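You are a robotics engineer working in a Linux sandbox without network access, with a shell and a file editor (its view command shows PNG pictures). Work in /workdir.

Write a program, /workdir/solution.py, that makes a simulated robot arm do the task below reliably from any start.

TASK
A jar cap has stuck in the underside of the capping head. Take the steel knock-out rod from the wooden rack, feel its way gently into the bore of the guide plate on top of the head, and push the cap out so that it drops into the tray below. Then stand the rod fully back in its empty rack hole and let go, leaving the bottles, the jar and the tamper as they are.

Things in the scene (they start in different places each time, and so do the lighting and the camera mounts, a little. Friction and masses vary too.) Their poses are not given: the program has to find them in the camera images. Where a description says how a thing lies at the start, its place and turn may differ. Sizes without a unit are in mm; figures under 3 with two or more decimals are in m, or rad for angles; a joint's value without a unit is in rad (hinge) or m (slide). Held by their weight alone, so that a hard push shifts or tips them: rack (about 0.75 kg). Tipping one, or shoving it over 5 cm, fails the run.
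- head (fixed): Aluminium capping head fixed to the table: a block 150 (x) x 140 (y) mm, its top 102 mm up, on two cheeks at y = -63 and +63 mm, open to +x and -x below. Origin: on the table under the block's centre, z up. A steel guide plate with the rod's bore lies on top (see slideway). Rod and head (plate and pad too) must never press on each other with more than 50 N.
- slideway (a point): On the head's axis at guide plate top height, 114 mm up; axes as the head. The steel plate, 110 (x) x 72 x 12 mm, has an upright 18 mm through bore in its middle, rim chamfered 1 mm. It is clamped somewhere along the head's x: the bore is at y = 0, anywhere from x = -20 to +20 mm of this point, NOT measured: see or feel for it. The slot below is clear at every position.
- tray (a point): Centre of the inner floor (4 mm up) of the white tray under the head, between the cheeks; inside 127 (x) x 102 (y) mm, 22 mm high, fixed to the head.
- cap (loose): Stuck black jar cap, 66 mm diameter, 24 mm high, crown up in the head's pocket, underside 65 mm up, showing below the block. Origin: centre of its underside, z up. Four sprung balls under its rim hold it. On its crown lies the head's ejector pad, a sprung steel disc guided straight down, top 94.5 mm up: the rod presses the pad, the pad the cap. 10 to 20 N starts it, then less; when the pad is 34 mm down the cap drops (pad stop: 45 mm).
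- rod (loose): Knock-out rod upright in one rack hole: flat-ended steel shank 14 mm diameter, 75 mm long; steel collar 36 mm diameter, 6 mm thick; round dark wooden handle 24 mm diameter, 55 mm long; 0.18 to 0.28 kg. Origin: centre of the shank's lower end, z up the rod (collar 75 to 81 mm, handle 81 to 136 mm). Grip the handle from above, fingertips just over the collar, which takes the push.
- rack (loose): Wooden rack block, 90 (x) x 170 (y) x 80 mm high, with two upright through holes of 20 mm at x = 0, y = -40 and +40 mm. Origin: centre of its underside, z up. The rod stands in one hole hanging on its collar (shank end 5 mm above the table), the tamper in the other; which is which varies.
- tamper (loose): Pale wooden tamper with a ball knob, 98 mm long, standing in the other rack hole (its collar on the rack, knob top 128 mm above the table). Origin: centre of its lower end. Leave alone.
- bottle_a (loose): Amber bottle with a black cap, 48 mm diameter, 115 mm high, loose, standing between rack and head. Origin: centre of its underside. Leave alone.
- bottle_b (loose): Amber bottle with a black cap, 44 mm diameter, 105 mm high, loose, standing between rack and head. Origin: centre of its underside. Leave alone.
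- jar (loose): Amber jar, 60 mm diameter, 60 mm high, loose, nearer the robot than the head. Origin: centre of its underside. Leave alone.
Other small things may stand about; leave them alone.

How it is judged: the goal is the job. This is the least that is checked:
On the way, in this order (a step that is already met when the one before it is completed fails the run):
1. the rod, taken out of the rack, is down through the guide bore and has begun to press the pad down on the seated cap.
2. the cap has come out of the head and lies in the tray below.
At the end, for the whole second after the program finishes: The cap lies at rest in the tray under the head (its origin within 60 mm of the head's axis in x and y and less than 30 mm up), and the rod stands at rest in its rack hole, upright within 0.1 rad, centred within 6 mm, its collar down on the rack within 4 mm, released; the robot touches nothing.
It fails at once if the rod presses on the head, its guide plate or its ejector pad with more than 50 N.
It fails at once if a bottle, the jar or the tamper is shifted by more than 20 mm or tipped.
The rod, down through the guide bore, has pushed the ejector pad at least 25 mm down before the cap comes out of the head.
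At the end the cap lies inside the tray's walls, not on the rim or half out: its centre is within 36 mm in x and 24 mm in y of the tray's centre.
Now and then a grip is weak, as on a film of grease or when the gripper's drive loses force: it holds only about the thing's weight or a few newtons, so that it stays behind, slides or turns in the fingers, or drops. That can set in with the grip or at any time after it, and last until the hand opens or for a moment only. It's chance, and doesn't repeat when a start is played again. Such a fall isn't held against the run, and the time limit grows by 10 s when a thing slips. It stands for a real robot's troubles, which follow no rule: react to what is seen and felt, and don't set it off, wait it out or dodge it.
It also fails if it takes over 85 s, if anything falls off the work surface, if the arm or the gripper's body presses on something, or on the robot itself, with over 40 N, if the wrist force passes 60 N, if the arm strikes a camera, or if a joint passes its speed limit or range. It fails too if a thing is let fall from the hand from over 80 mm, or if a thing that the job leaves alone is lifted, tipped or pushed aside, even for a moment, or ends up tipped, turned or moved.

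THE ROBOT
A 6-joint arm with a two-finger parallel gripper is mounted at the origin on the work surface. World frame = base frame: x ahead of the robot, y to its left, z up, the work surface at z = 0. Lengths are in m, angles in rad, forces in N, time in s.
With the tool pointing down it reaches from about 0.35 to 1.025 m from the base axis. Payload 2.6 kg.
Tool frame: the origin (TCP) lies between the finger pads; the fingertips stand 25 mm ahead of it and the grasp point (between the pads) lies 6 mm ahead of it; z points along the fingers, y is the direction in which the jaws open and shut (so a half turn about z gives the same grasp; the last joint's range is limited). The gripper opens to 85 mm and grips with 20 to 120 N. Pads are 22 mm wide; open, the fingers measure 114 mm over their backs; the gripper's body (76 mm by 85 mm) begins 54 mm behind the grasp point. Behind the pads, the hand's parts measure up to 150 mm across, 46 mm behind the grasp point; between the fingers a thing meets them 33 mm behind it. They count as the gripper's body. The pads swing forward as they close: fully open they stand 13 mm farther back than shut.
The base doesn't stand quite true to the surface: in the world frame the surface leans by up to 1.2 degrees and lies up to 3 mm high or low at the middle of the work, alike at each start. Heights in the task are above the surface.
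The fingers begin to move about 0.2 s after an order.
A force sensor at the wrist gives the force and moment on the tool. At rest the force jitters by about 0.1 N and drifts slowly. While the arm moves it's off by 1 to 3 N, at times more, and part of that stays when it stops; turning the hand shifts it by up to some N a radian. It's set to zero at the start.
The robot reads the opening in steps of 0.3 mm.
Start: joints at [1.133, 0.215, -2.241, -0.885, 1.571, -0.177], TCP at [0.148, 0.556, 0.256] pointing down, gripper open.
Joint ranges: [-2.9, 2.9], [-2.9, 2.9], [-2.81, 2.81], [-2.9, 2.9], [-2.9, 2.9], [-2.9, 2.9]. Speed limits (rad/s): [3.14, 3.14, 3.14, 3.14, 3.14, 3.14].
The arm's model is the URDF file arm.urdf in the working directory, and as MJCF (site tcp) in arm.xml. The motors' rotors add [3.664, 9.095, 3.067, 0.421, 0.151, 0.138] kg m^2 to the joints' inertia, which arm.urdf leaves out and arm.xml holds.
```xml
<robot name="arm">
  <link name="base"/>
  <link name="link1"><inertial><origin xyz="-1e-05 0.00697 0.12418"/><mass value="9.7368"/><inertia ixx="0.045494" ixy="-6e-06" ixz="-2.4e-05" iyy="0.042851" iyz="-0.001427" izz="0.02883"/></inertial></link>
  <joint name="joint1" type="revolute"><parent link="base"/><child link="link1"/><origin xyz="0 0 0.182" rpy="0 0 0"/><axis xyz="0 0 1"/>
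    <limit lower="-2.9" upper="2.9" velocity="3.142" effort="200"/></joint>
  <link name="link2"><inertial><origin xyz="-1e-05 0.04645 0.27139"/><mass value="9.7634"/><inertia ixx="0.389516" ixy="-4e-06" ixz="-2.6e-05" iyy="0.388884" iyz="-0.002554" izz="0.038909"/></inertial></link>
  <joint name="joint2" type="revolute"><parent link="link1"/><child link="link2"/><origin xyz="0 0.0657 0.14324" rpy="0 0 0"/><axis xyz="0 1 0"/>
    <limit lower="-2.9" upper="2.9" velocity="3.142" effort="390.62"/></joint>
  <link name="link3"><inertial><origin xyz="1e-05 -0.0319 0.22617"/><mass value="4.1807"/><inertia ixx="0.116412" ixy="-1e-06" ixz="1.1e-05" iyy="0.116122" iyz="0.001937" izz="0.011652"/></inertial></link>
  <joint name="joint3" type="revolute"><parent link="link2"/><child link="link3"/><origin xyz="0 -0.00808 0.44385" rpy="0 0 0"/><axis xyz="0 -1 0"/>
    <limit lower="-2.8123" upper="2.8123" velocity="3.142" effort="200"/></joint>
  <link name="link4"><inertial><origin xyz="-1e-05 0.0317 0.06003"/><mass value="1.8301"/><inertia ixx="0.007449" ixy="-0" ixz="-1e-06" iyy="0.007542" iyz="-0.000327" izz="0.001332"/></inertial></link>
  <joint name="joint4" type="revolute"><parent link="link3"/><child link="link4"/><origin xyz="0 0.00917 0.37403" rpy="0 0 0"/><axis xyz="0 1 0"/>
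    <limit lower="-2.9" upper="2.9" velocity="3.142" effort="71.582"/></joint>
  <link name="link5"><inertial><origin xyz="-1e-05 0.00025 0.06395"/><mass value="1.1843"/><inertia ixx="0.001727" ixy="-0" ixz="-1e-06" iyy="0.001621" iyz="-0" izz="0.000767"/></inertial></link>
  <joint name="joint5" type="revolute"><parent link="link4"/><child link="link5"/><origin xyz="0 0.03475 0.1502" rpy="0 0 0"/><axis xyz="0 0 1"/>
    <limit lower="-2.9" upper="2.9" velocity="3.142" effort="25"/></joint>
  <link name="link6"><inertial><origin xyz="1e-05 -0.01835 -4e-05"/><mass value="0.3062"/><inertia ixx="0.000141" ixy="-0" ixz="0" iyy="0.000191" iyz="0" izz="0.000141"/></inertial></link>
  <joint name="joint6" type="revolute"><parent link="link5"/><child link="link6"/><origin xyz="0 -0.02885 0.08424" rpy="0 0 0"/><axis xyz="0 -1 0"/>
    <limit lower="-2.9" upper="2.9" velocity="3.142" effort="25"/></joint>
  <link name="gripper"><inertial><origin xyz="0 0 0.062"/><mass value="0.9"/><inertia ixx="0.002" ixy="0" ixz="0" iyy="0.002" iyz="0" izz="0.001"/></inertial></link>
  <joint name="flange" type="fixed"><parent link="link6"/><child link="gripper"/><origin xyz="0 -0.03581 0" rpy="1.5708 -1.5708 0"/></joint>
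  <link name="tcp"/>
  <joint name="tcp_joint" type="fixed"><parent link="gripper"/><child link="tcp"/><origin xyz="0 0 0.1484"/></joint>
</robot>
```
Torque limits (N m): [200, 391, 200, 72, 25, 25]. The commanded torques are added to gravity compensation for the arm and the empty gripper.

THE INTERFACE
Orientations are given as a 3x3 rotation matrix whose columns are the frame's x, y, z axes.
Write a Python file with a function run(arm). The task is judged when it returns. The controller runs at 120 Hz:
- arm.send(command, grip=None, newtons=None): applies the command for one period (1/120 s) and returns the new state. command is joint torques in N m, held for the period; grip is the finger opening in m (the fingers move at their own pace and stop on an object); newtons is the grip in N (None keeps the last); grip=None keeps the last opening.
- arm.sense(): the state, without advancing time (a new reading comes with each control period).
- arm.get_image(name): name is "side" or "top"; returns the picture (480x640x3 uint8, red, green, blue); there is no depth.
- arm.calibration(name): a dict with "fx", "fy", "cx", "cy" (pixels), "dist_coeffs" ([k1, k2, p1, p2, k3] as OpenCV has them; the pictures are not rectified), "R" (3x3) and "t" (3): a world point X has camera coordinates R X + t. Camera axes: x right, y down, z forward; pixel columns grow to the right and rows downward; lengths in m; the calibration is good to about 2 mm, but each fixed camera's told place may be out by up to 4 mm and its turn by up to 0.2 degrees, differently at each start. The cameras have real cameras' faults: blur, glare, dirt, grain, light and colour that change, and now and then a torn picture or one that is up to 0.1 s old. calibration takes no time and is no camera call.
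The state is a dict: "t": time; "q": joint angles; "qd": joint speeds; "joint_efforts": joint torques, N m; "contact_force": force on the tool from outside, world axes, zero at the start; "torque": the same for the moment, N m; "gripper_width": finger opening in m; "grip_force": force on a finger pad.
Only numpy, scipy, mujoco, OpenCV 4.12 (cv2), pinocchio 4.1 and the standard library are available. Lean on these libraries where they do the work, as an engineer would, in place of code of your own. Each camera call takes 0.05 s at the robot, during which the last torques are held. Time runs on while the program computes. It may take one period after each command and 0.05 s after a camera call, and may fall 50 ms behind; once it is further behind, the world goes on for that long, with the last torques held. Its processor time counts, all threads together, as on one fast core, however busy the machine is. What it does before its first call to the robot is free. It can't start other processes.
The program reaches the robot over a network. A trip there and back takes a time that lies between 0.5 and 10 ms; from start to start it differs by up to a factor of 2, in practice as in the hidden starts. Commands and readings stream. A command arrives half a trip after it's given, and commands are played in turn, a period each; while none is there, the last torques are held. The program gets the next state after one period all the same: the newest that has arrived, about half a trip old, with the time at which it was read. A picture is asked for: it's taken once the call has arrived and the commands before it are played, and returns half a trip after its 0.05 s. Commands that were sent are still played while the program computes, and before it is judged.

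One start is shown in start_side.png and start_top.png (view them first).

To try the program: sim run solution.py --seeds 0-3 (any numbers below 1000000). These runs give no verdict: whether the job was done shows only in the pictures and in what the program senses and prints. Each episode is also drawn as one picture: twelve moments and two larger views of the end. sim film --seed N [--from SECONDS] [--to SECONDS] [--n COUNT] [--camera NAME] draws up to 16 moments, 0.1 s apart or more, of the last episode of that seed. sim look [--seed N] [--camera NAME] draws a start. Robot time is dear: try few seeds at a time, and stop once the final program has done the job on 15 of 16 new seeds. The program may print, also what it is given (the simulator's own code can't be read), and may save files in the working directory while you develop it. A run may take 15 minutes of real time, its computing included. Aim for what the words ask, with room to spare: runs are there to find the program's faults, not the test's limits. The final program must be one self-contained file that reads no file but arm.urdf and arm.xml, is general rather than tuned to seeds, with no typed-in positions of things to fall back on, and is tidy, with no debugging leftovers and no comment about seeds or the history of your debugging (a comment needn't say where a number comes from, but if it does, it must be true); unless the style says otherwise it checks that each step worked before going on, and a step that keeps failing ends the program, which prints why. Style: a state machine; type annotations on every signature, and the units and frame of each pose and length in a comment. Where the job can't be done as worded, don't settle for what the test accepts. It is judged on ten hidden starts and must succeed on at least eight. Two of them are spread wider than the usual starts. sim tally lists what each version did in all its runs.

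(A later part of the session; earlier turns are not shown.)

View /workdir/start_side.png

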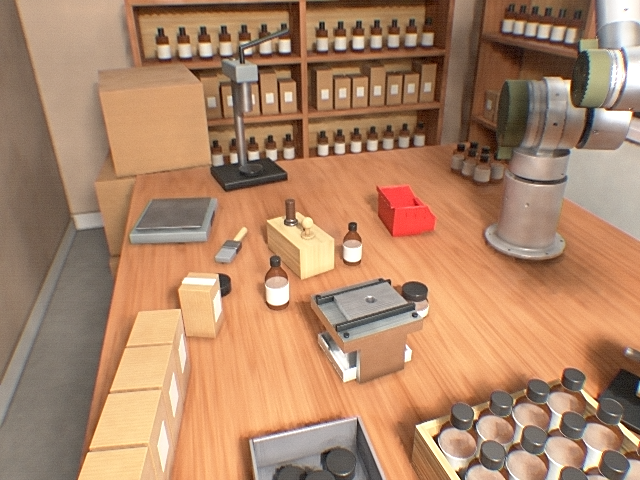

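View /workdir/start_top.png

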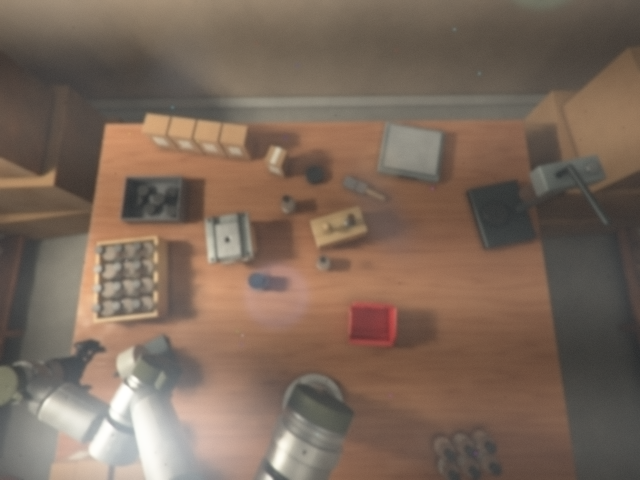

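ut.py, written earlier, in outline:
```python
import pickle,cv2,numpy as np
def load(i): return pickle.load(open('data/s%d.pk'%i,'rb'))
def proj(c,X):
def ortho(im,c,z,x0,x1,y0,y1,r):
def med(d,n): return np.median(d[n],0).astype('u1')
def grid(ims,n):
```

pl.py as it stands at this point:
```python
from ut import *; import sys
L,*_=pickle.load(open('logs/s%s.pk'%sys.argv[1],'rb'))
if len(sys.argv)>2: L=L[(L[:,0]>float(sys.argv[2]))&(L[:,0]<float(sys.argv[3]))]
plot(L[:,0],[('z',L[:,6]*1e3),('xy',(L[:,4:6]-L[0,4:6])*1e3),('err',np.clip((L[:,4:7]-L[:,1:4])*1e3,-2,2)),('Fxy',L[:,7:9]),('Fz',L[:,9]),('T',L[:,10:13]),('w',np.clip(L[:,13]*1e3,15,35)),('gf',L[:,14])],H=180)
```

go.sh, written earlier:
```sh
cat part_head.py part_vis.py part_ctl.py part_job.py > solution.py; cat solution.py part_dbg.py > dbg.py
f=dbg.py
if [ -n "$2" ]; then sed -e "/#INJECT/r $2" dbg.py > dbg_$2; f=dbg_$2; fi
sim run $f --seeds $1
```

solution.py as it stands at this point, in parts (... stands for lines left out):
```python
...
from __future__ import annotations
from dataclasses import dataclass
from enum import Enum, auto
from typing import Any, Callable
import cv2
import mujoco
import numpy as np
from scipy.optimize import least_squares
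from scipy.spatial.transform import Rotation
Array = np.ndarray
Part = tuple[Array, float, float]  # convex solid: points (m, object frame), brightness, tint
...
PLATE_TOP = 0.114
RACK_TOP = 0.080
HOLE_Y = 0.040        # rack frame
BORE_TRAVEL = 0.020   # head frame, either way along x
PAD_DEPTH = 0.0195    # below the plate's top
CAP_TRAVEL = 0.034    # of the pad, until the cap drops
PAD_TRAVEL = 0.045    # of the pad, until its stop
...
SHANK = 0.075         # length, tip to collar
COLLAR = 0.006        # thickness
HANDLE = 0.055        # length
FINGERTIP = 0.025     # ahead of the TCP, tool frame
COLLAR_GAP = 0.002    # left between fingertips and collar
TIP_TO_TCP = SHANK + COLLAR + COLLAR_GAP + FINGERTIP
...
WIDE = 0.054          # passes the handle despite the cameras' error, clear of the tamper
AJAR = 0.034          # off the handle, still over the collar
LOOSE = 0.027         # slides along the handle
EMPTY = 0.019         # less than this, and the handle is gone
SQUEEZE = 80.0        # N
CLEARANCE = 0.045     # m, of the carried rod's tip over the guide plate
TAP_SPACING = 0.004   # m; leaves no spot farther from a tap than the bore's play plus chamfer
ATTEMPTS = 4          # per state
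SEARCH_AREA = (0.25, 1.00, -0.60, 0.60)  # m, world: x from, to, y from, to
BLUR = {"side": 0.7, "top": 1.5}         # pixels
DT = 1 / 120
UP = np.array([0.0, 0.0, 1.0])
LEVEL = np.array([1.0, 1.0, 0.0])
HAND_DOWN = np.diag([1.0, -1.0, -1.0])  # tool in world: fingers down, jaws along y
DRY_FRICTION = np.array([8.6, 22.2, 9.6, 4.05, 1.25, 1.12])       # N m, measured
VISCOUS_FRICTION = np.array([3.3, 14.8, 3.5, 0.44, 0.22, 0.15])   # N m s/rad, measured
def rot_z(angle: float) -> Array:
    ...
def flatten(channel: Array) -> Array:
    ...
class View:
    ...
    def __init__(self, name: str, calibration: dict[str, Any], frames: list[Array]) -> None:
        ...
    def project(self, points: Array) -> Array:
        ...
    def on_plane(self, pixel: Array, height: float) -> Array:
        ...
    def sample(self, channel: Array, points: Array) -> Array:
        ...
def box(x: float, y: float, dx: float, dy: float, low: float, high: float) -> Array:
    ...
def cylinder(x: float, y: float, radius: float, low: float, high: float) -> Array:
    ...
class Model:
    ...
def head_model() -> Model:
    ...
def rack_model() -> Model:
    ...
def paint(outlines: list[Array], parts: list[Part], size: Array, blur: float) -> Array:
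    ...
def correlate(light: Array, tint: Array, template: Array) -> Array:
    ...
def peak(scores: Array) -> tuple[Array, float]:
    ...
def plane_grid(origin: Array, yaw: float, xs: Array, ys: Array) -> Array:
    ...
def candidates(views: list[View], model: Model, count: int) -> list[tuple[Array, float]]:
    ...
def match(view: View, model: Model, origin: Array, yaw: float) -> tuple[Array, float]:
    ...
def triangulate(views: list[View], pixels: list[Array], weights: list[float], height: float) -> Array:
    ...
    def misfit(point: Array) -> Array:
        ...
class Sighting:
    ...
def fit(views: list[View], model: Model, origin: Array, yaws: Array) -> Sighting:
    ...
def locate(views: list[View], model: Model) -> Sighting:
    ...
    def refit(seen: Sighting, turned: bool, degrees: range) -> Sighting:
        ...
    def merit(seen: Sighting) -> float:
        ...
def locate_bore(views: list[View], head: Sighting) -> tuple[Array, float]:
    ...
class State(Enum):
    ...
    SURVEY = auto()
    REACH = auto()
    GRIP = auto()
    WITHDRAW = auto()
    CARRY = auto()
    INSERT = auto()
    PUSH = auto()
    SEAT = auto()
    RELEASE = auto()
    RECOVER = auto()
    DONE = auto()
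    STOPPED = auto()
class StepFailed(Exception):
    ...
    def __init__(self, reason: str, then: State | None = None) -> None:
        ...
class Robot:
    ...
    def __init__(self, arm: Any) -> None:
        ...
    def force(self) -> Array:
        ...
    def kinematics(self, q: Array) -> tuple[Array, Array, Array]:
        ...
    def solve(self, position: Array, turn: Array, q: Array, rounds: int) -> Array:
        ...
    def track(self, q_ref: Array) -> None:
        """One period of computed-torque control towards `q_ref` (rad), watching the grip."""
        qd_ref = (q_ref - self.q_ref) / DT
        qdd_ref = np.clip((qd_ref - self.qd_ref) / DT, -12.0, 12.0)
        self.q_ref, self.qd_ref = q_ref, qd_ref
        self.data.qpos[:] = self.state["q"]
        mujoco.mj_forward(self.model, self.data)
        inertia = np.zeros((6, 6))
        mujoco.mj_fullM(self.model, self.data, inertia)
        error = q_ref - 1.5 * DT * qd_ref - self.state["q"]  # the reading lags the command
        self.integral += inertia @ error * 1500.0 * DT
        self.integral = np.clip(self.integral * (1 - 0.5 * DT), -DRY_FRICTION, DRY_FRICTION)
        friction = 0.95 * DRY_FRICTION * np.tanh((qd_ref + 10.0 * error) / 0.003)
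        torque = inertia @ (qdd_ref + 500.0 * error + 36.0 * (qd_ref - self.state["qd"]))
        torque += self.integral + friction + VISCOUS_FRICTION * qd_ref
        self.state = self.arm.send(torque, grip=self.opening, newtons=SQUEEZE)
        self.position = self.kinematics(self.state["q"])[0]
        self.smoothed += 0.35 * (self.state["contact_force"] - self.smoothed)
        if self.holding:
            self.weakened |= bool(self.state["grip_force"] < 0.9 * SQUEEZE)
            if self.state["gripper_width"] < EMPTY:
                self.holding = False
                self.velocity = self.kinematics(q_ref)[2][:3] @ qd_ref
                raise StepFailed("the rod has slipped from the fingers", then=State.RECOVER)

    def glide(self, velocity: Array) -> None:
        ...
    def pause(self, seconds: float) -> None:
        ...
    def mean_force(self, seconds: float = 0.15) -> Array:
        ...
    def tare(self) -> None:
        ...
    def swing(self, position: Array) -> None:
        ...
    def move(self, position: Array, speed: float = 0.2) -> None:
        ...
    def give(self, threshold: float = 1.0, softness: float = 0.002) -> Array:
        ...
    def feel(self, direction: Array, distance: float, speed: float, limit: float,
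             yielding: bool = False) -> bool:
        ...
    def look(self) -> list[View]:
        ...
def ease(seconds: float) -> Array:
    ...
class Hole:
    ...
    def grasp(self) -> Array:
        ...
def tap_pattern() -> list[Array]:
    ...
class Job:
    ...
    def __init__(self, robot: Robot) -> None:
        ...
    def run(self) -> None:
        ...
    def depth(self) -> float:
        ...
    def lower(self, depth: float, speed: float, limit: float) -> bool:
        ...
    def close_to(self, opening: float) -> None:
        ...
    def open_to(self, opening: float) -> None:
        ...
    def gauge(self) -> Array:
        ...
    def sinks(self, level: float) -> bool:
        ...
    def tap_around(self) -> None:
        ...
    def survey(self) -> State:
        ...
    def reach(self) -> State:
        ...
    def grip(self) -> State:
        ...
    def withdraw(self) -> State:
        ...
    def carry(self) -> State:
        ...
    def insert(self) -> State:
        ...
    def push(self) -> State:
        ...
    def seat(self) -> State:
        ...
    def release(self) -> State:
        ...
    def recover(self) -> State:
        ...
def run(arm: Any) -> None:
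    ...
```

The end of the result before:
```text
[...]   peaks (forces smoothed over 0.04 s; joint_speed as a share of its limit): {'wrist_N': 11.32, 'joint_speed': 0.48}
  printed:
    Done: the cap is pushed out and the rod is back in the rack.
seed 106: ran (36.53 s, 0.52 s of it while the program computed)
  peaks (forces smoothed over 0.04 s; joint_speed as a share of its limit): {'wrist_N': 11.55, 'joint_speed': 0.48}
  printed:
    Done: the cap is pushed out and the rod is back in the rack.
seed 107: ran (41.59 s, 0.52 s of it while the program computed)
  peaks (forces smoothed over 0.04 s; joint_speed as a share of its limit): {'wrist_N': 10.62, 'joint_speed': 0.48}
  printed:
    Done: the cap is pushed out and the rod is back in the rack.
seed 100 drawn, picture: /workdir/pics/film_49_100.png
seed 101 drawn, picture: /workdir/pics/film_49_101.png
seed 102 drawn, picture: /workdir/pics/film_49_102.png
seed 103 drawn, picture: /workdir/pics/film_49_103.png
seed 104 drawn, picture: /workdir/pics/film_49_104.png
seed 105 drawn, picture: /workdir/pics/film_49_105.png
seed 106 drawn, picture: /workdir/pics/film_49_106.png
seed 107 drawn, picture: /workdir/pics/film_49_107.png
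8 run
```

```bash
cd /workdir; sim film --seed 100 --from 4 --to 15 --n 12 --camera side; sim film --seed 103 --from 3 --to 10 --n 4 --camera side; cat > i3.py <<'E'
    def a(j): print('rack',j.rack.mouth,'bore',j.bore.mouth); j.run=None; raise SystemExit
    inj['reach']=a
E
sed -i 's/raise SystemExit/j.robot.pause(.1); raise KeyError/' i3.py; bash go.sh 100 i3.py | grep -E "rack \[|log"; bash go.sh 103 i3.py | grep -E "rack \[|log"
```

View /workdir/pics/film_49_100.png

View /workdir/pics/film_49_103.png

```text
picture: /workdir/pics/part_0_100.png
picture: /workdir/pics/part_1_103.png
    rack [ 0.6134938  -0.2665061   0.08084484] bore [0.71466564 0.17591963 0.10221653]
    weak at [] log 1048181
    rack [ 0.49410655 -0.16898581  0.09663834] bore [0.58013001 0.090041   0.11038886]
    weak at [] log 3348208
```

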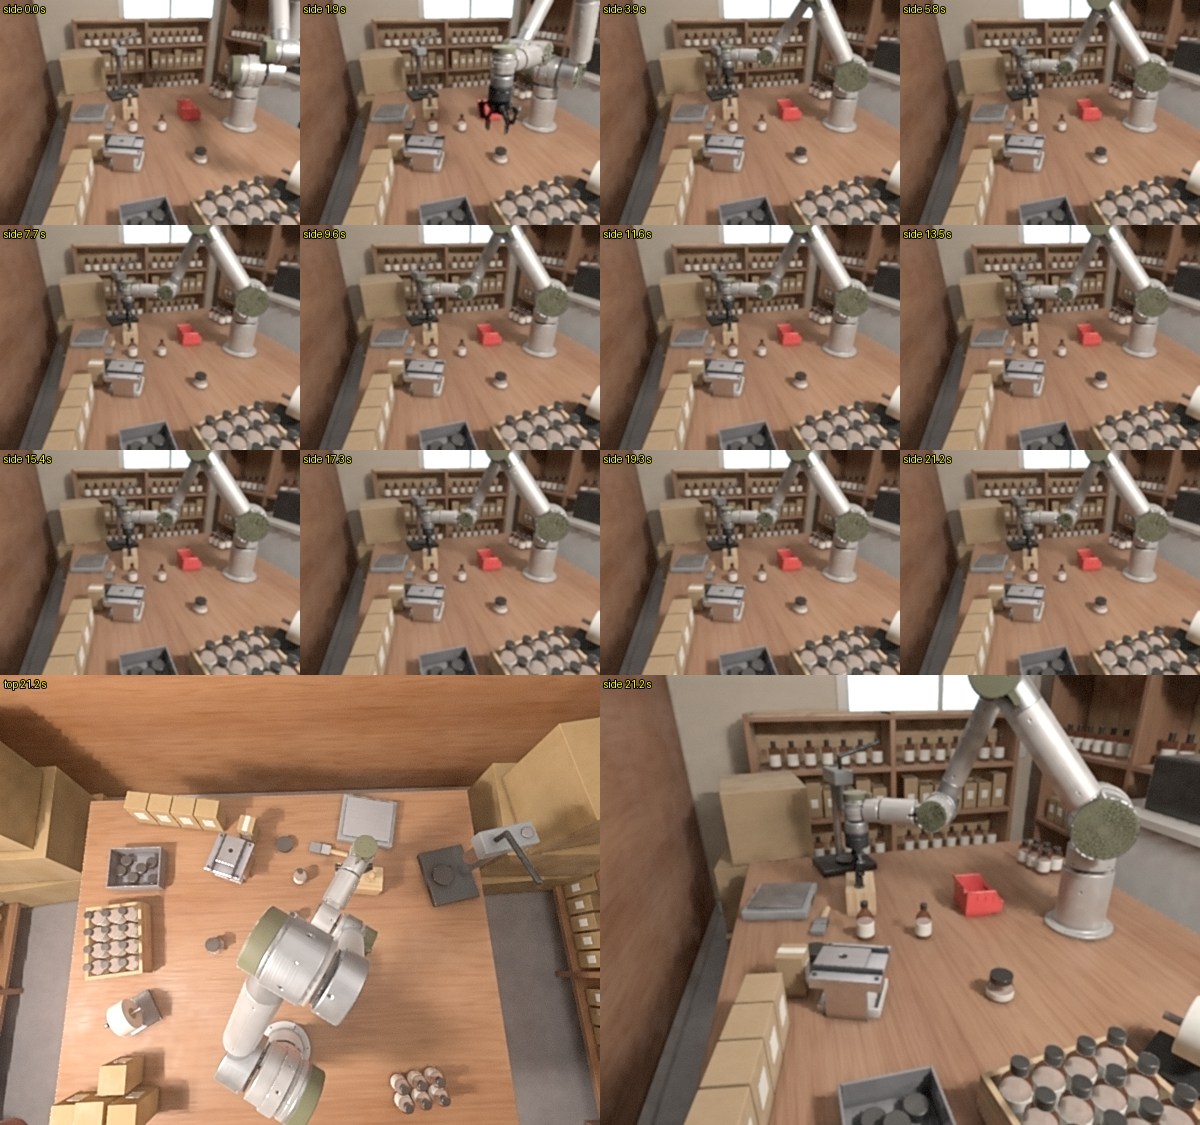

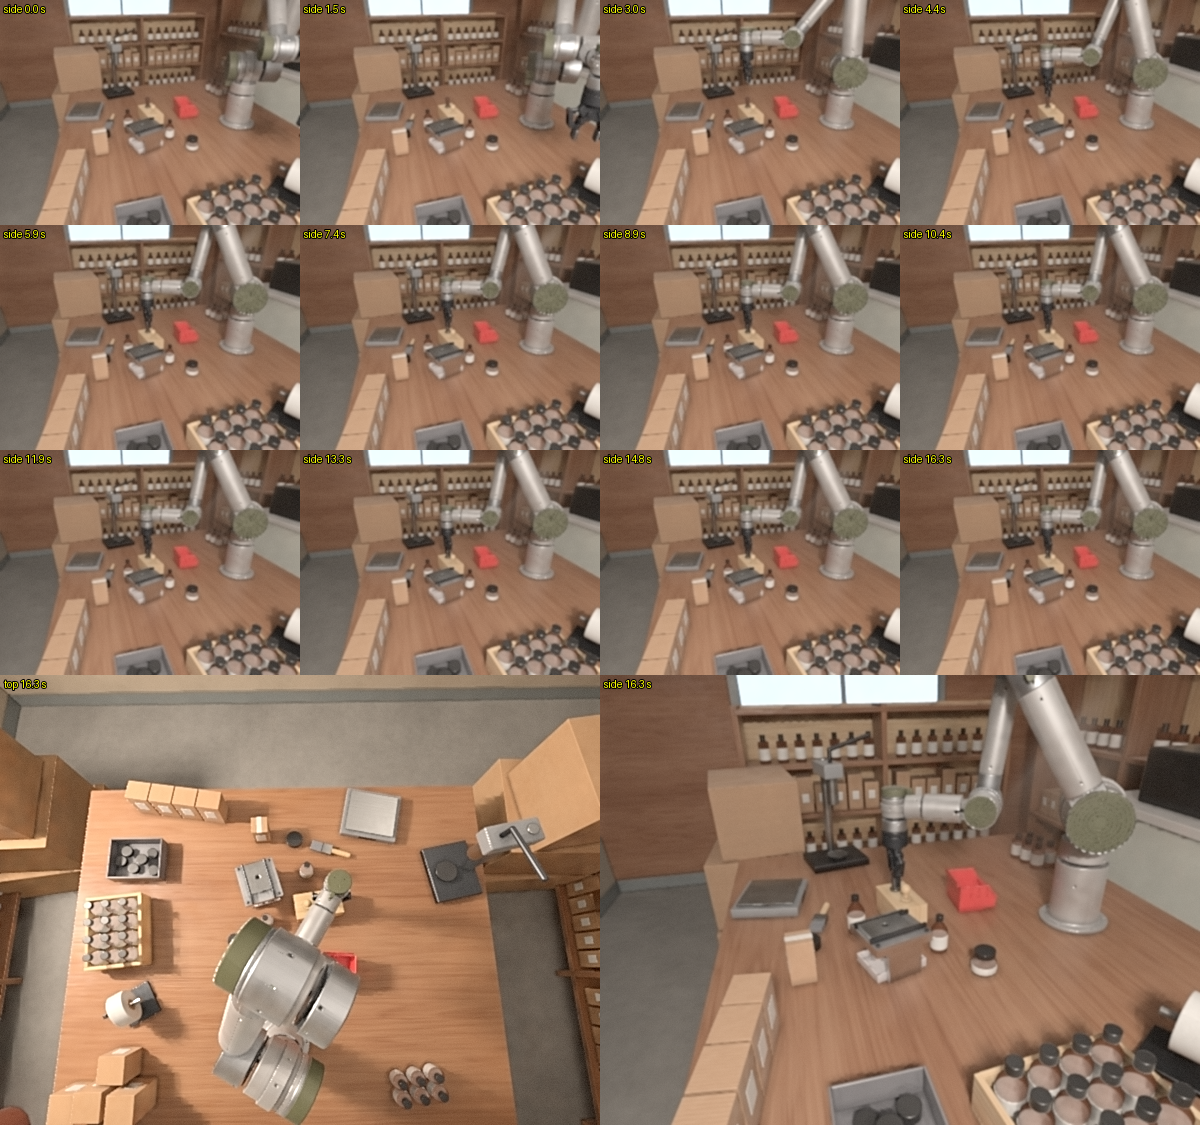

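```bash
cd /workdir; cat > fv.py <<'E'
from ut import *; from solution import *; import sys
o=[]
for n in sys.argv[1:]:
    D=pickle.load(open('logs/s%s.pk'%n,'rb')); V=[View(*m[:3]) for m in D[1][:2]]; m=rack_model(); s=locate(V,m); print(s)
    for v,p,I in zip(V,s.pixels,D[1]):
        k=5; w=100; c=np.round(p).astype(int)-w//2
        im=cv2.resize(np.median(I[2],0).astype('u1')[c[1]:c[1]+w,c[0]:c[0]+w,::-1],None,fx=k,fy=k,interpolation=cv2.INTER_CUBIC)
        sh=p-v.project(s.point)
        for pts,_,_ in m.solid:
            q=(v.project(s.point-[0,0,m.height]+pts@rot_z(s.yaw).T)+sh-c+.5)*k-.5
            cv2.polylines(im,[cv2.convexHull(np.round(q).astype('i4'))],True,(0,255,0))
        o.append(im)
cv2.imwrite('b.png',grid(o,4))
E
python fv.py 1048181 3348208; cat > i4.py <<'E'
    def a(j): raise KeyError
    inj['carry']=a
E
bash go.sh 100 i4.py | tee o.txt | grep -v File; python pl.py $(grep -o 'log [0-9]*' o.txt | cut -d' ' -f2) 5 16
```

View /workdir/b.png

View /workdir/a.png

```text
Sighting(point=array([ 0.6134938 , -0.2665061 ,  0.08084484]), yaw=6.161012259539984, pixels=[array([269.69474868, 200.03294838]), array([383.11816575, 205.60009258])], scores=[0.6159826517105103, 0.8392633199691772])
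Sighting(point=array([ 0.49410655, -0.16898581,  0.09663834]), yaw=3.298672286269283, pixels=[array([310.48126231, 198.52721994]), array([361.30724834, 233.42285579])], scores=[0.4670793414115906, 0.8031752109527588])
seed 100: stopped at 13.86 s: the program stopped with an error, or used up its computing time (13.86 s, 0.53 s of it while the program computed)
  peaks (forces smoothed over 0.04 s; joint_speed as a share of its limit): {'wrist_N': 3.91, 'joint_speed': 0.48}
  printed:
    Traceback (most recent call last):
    KeyError
    survey 3.1 d-55.1; reach 5.3 d64.3; grip 11.9 d70.2; withdraw 13.9 d-65.8
    weak at [] log 8915035
seed 100 drawn, picture: /workdir/pics/film_52_100.png
1 run
```

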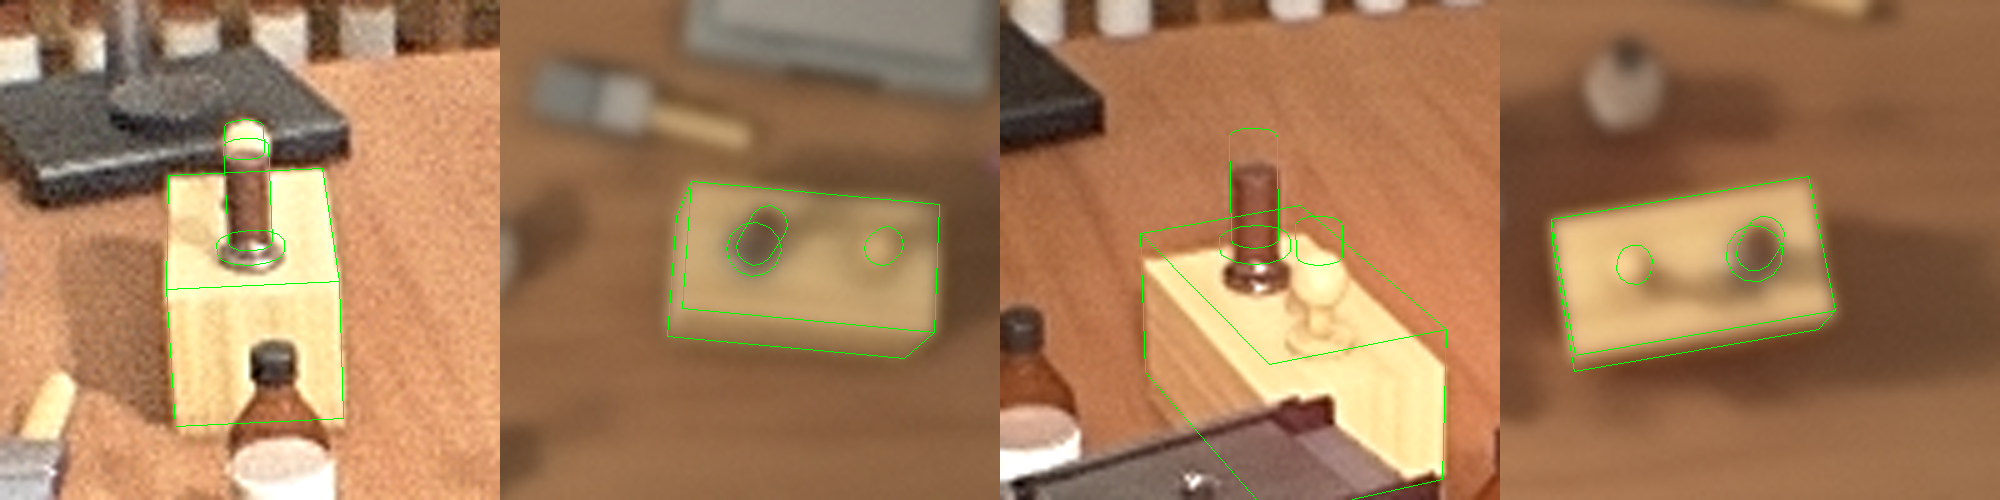

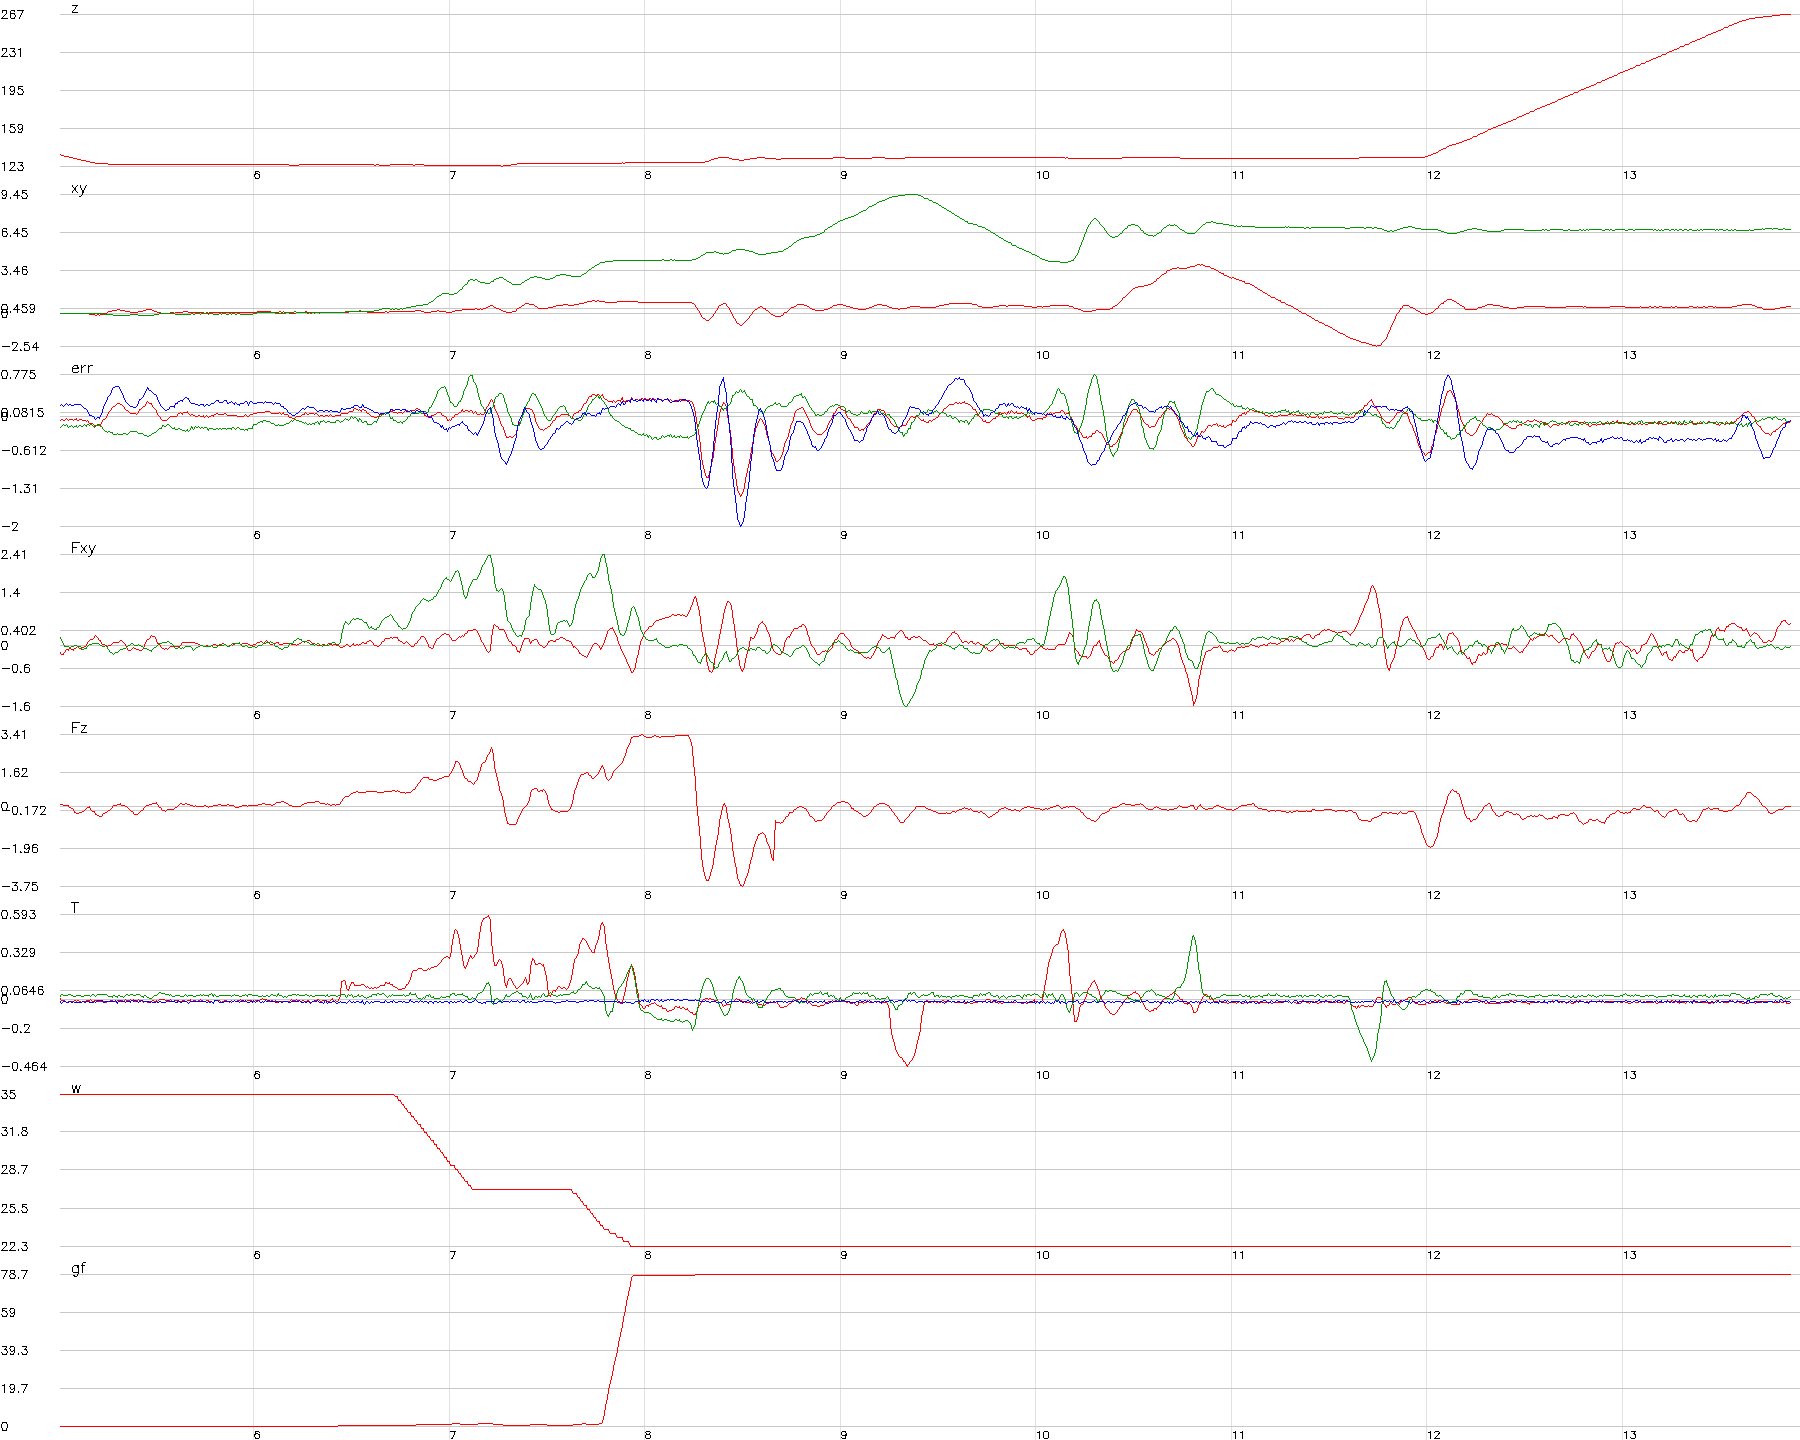

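```bash
cd /workdir; cat > off.py <<'E'
import numpy as np, mujoco, collections, sys
class Fake:
    def __init__(s,delay):
        s.m=mujoco.MjModel.from_xml_path('arm.xml'); s.m.opt.timestep=1/1200; s.m.opt.gravity[:]=0
        s.fc=np.array([8.63,22.2,9.73,4.1,1.27,1.13]); s.m.dof_frictionloss[:]=s.fc; s.m.dof_damping[:]=[3.3,14.8,3.5,.44,.22,.15]
        s.m.dof_solimp[:,:2]=.9999; s.m.dof_solref[:,0]=.002
        s.d=mujoco.MjData(s.m); s.d.qpos[:]=[-.4,.4,-2.0,-.83,1.571,-.4]; s.Q=collections.deque([np.zeros(6)]*delay); s.rng=np.random.default_rng(0)
    def sense(s): return dict(t=s.d.time,q=s.d.qpos+s.rng.normal(0,2e-5,6),qd=s.d.qvel+s.rng.normal(0,5e-4,6),contact_force=np.zeros(3),grip_force=0,gripper_width=.08)
    def send(s,tau,**k):
        for i in range(10):
            s.Q.append(tau); s.d.qfrc_applied[:]=s.Q.popleft(); mujoco.mj_step(s.m,s.d)
        return s.sense()
def test(src,delay):
    import types; M=types.ModuleType('m'); sys.modules['m']=M; exec(src,M.__dict__)
    r=M.Robot(Fake(delay)); L=[]; tr=r.track
    def t(q): tr(q); L.append(np.r_[r.state['t'],r.position-r.target,r.position])
    r.track=t; U=M.UP
    r.pause(.2); r.move(r.target+U*.005); r.pause(.7); r.feel(np.array([0,1.,0]),.006,.008,9); r.move(r.target+[0,-.003,0],.02); r.pause(.5); r.feel(-U,.02,.045,9); r.pause(.6); r.move(r.target+[0,.2,0],.3); r.pause(.5)
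    return np.array(L)
if __name__=='__main__':
    from ut import *
    a=open('solution.py').read()
    b=a.replace('''        error = q_ref - 1.5 * DT * qd_ref - self.state["q"]  # the reading lags the command
''','''        self.H=getattr(self,'H',[(q_ref,qd_ref)]*3)[-2:]+[(q_ref,qd_ref)]
        error=self.H[0][0]-self.state['q']; rate=self.H[0][1]-self.state['qd']
''').replace('36.0 * (qd_ref - self.state["qd"])','36.0 * rate')
    c=b.replace('500.0 * error + 36.0','350.0 * error + 30.0').replace('1500.0','1000.0')
    d=b.replace('10.0 * error)','10.0 * error + 0.5*rate)')
    e=c.replace('10.0 * error) / 0.003','5.0 * error) / 0.003')
    rows=[]
    for dl in (10,20):
      for n,s in zip('abcde',(a,b,c,d,e)):
        L=test(s,dl); acc=np.diff(L[::3,4:7],2,axis=0)*1600; k=L[:,0]<4.0
        print(dl,n,'acc rms',acc[:160].std().round(3),'err',(abs(L[k,1:4]).mean()*1e3).round(3)); rows.append((f'{n}{dl}',np.clip(L[:,1:4]*1e3,-2,2)))
    plot(L[:,0],rows,H=140)
E
python off.py
```

View /workdir/a.png

```text
10 a acc rms 0.18 err 0.115
10 b acc rms 0.169 err 0.129
10 c acc rms 0.17 err 0.137
10 d acc rms 0.169 err 0.128
10 e acc rms 0.171 err 0.147
20 a acc rms 0.203 err 0.106
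20 b acc rms 0.183 err 0.12
20 c acc rms 0.179 err 0.17
20 d acc rms 0.183 err 0.122
20 e acc rms 0.179 err 0.189
```

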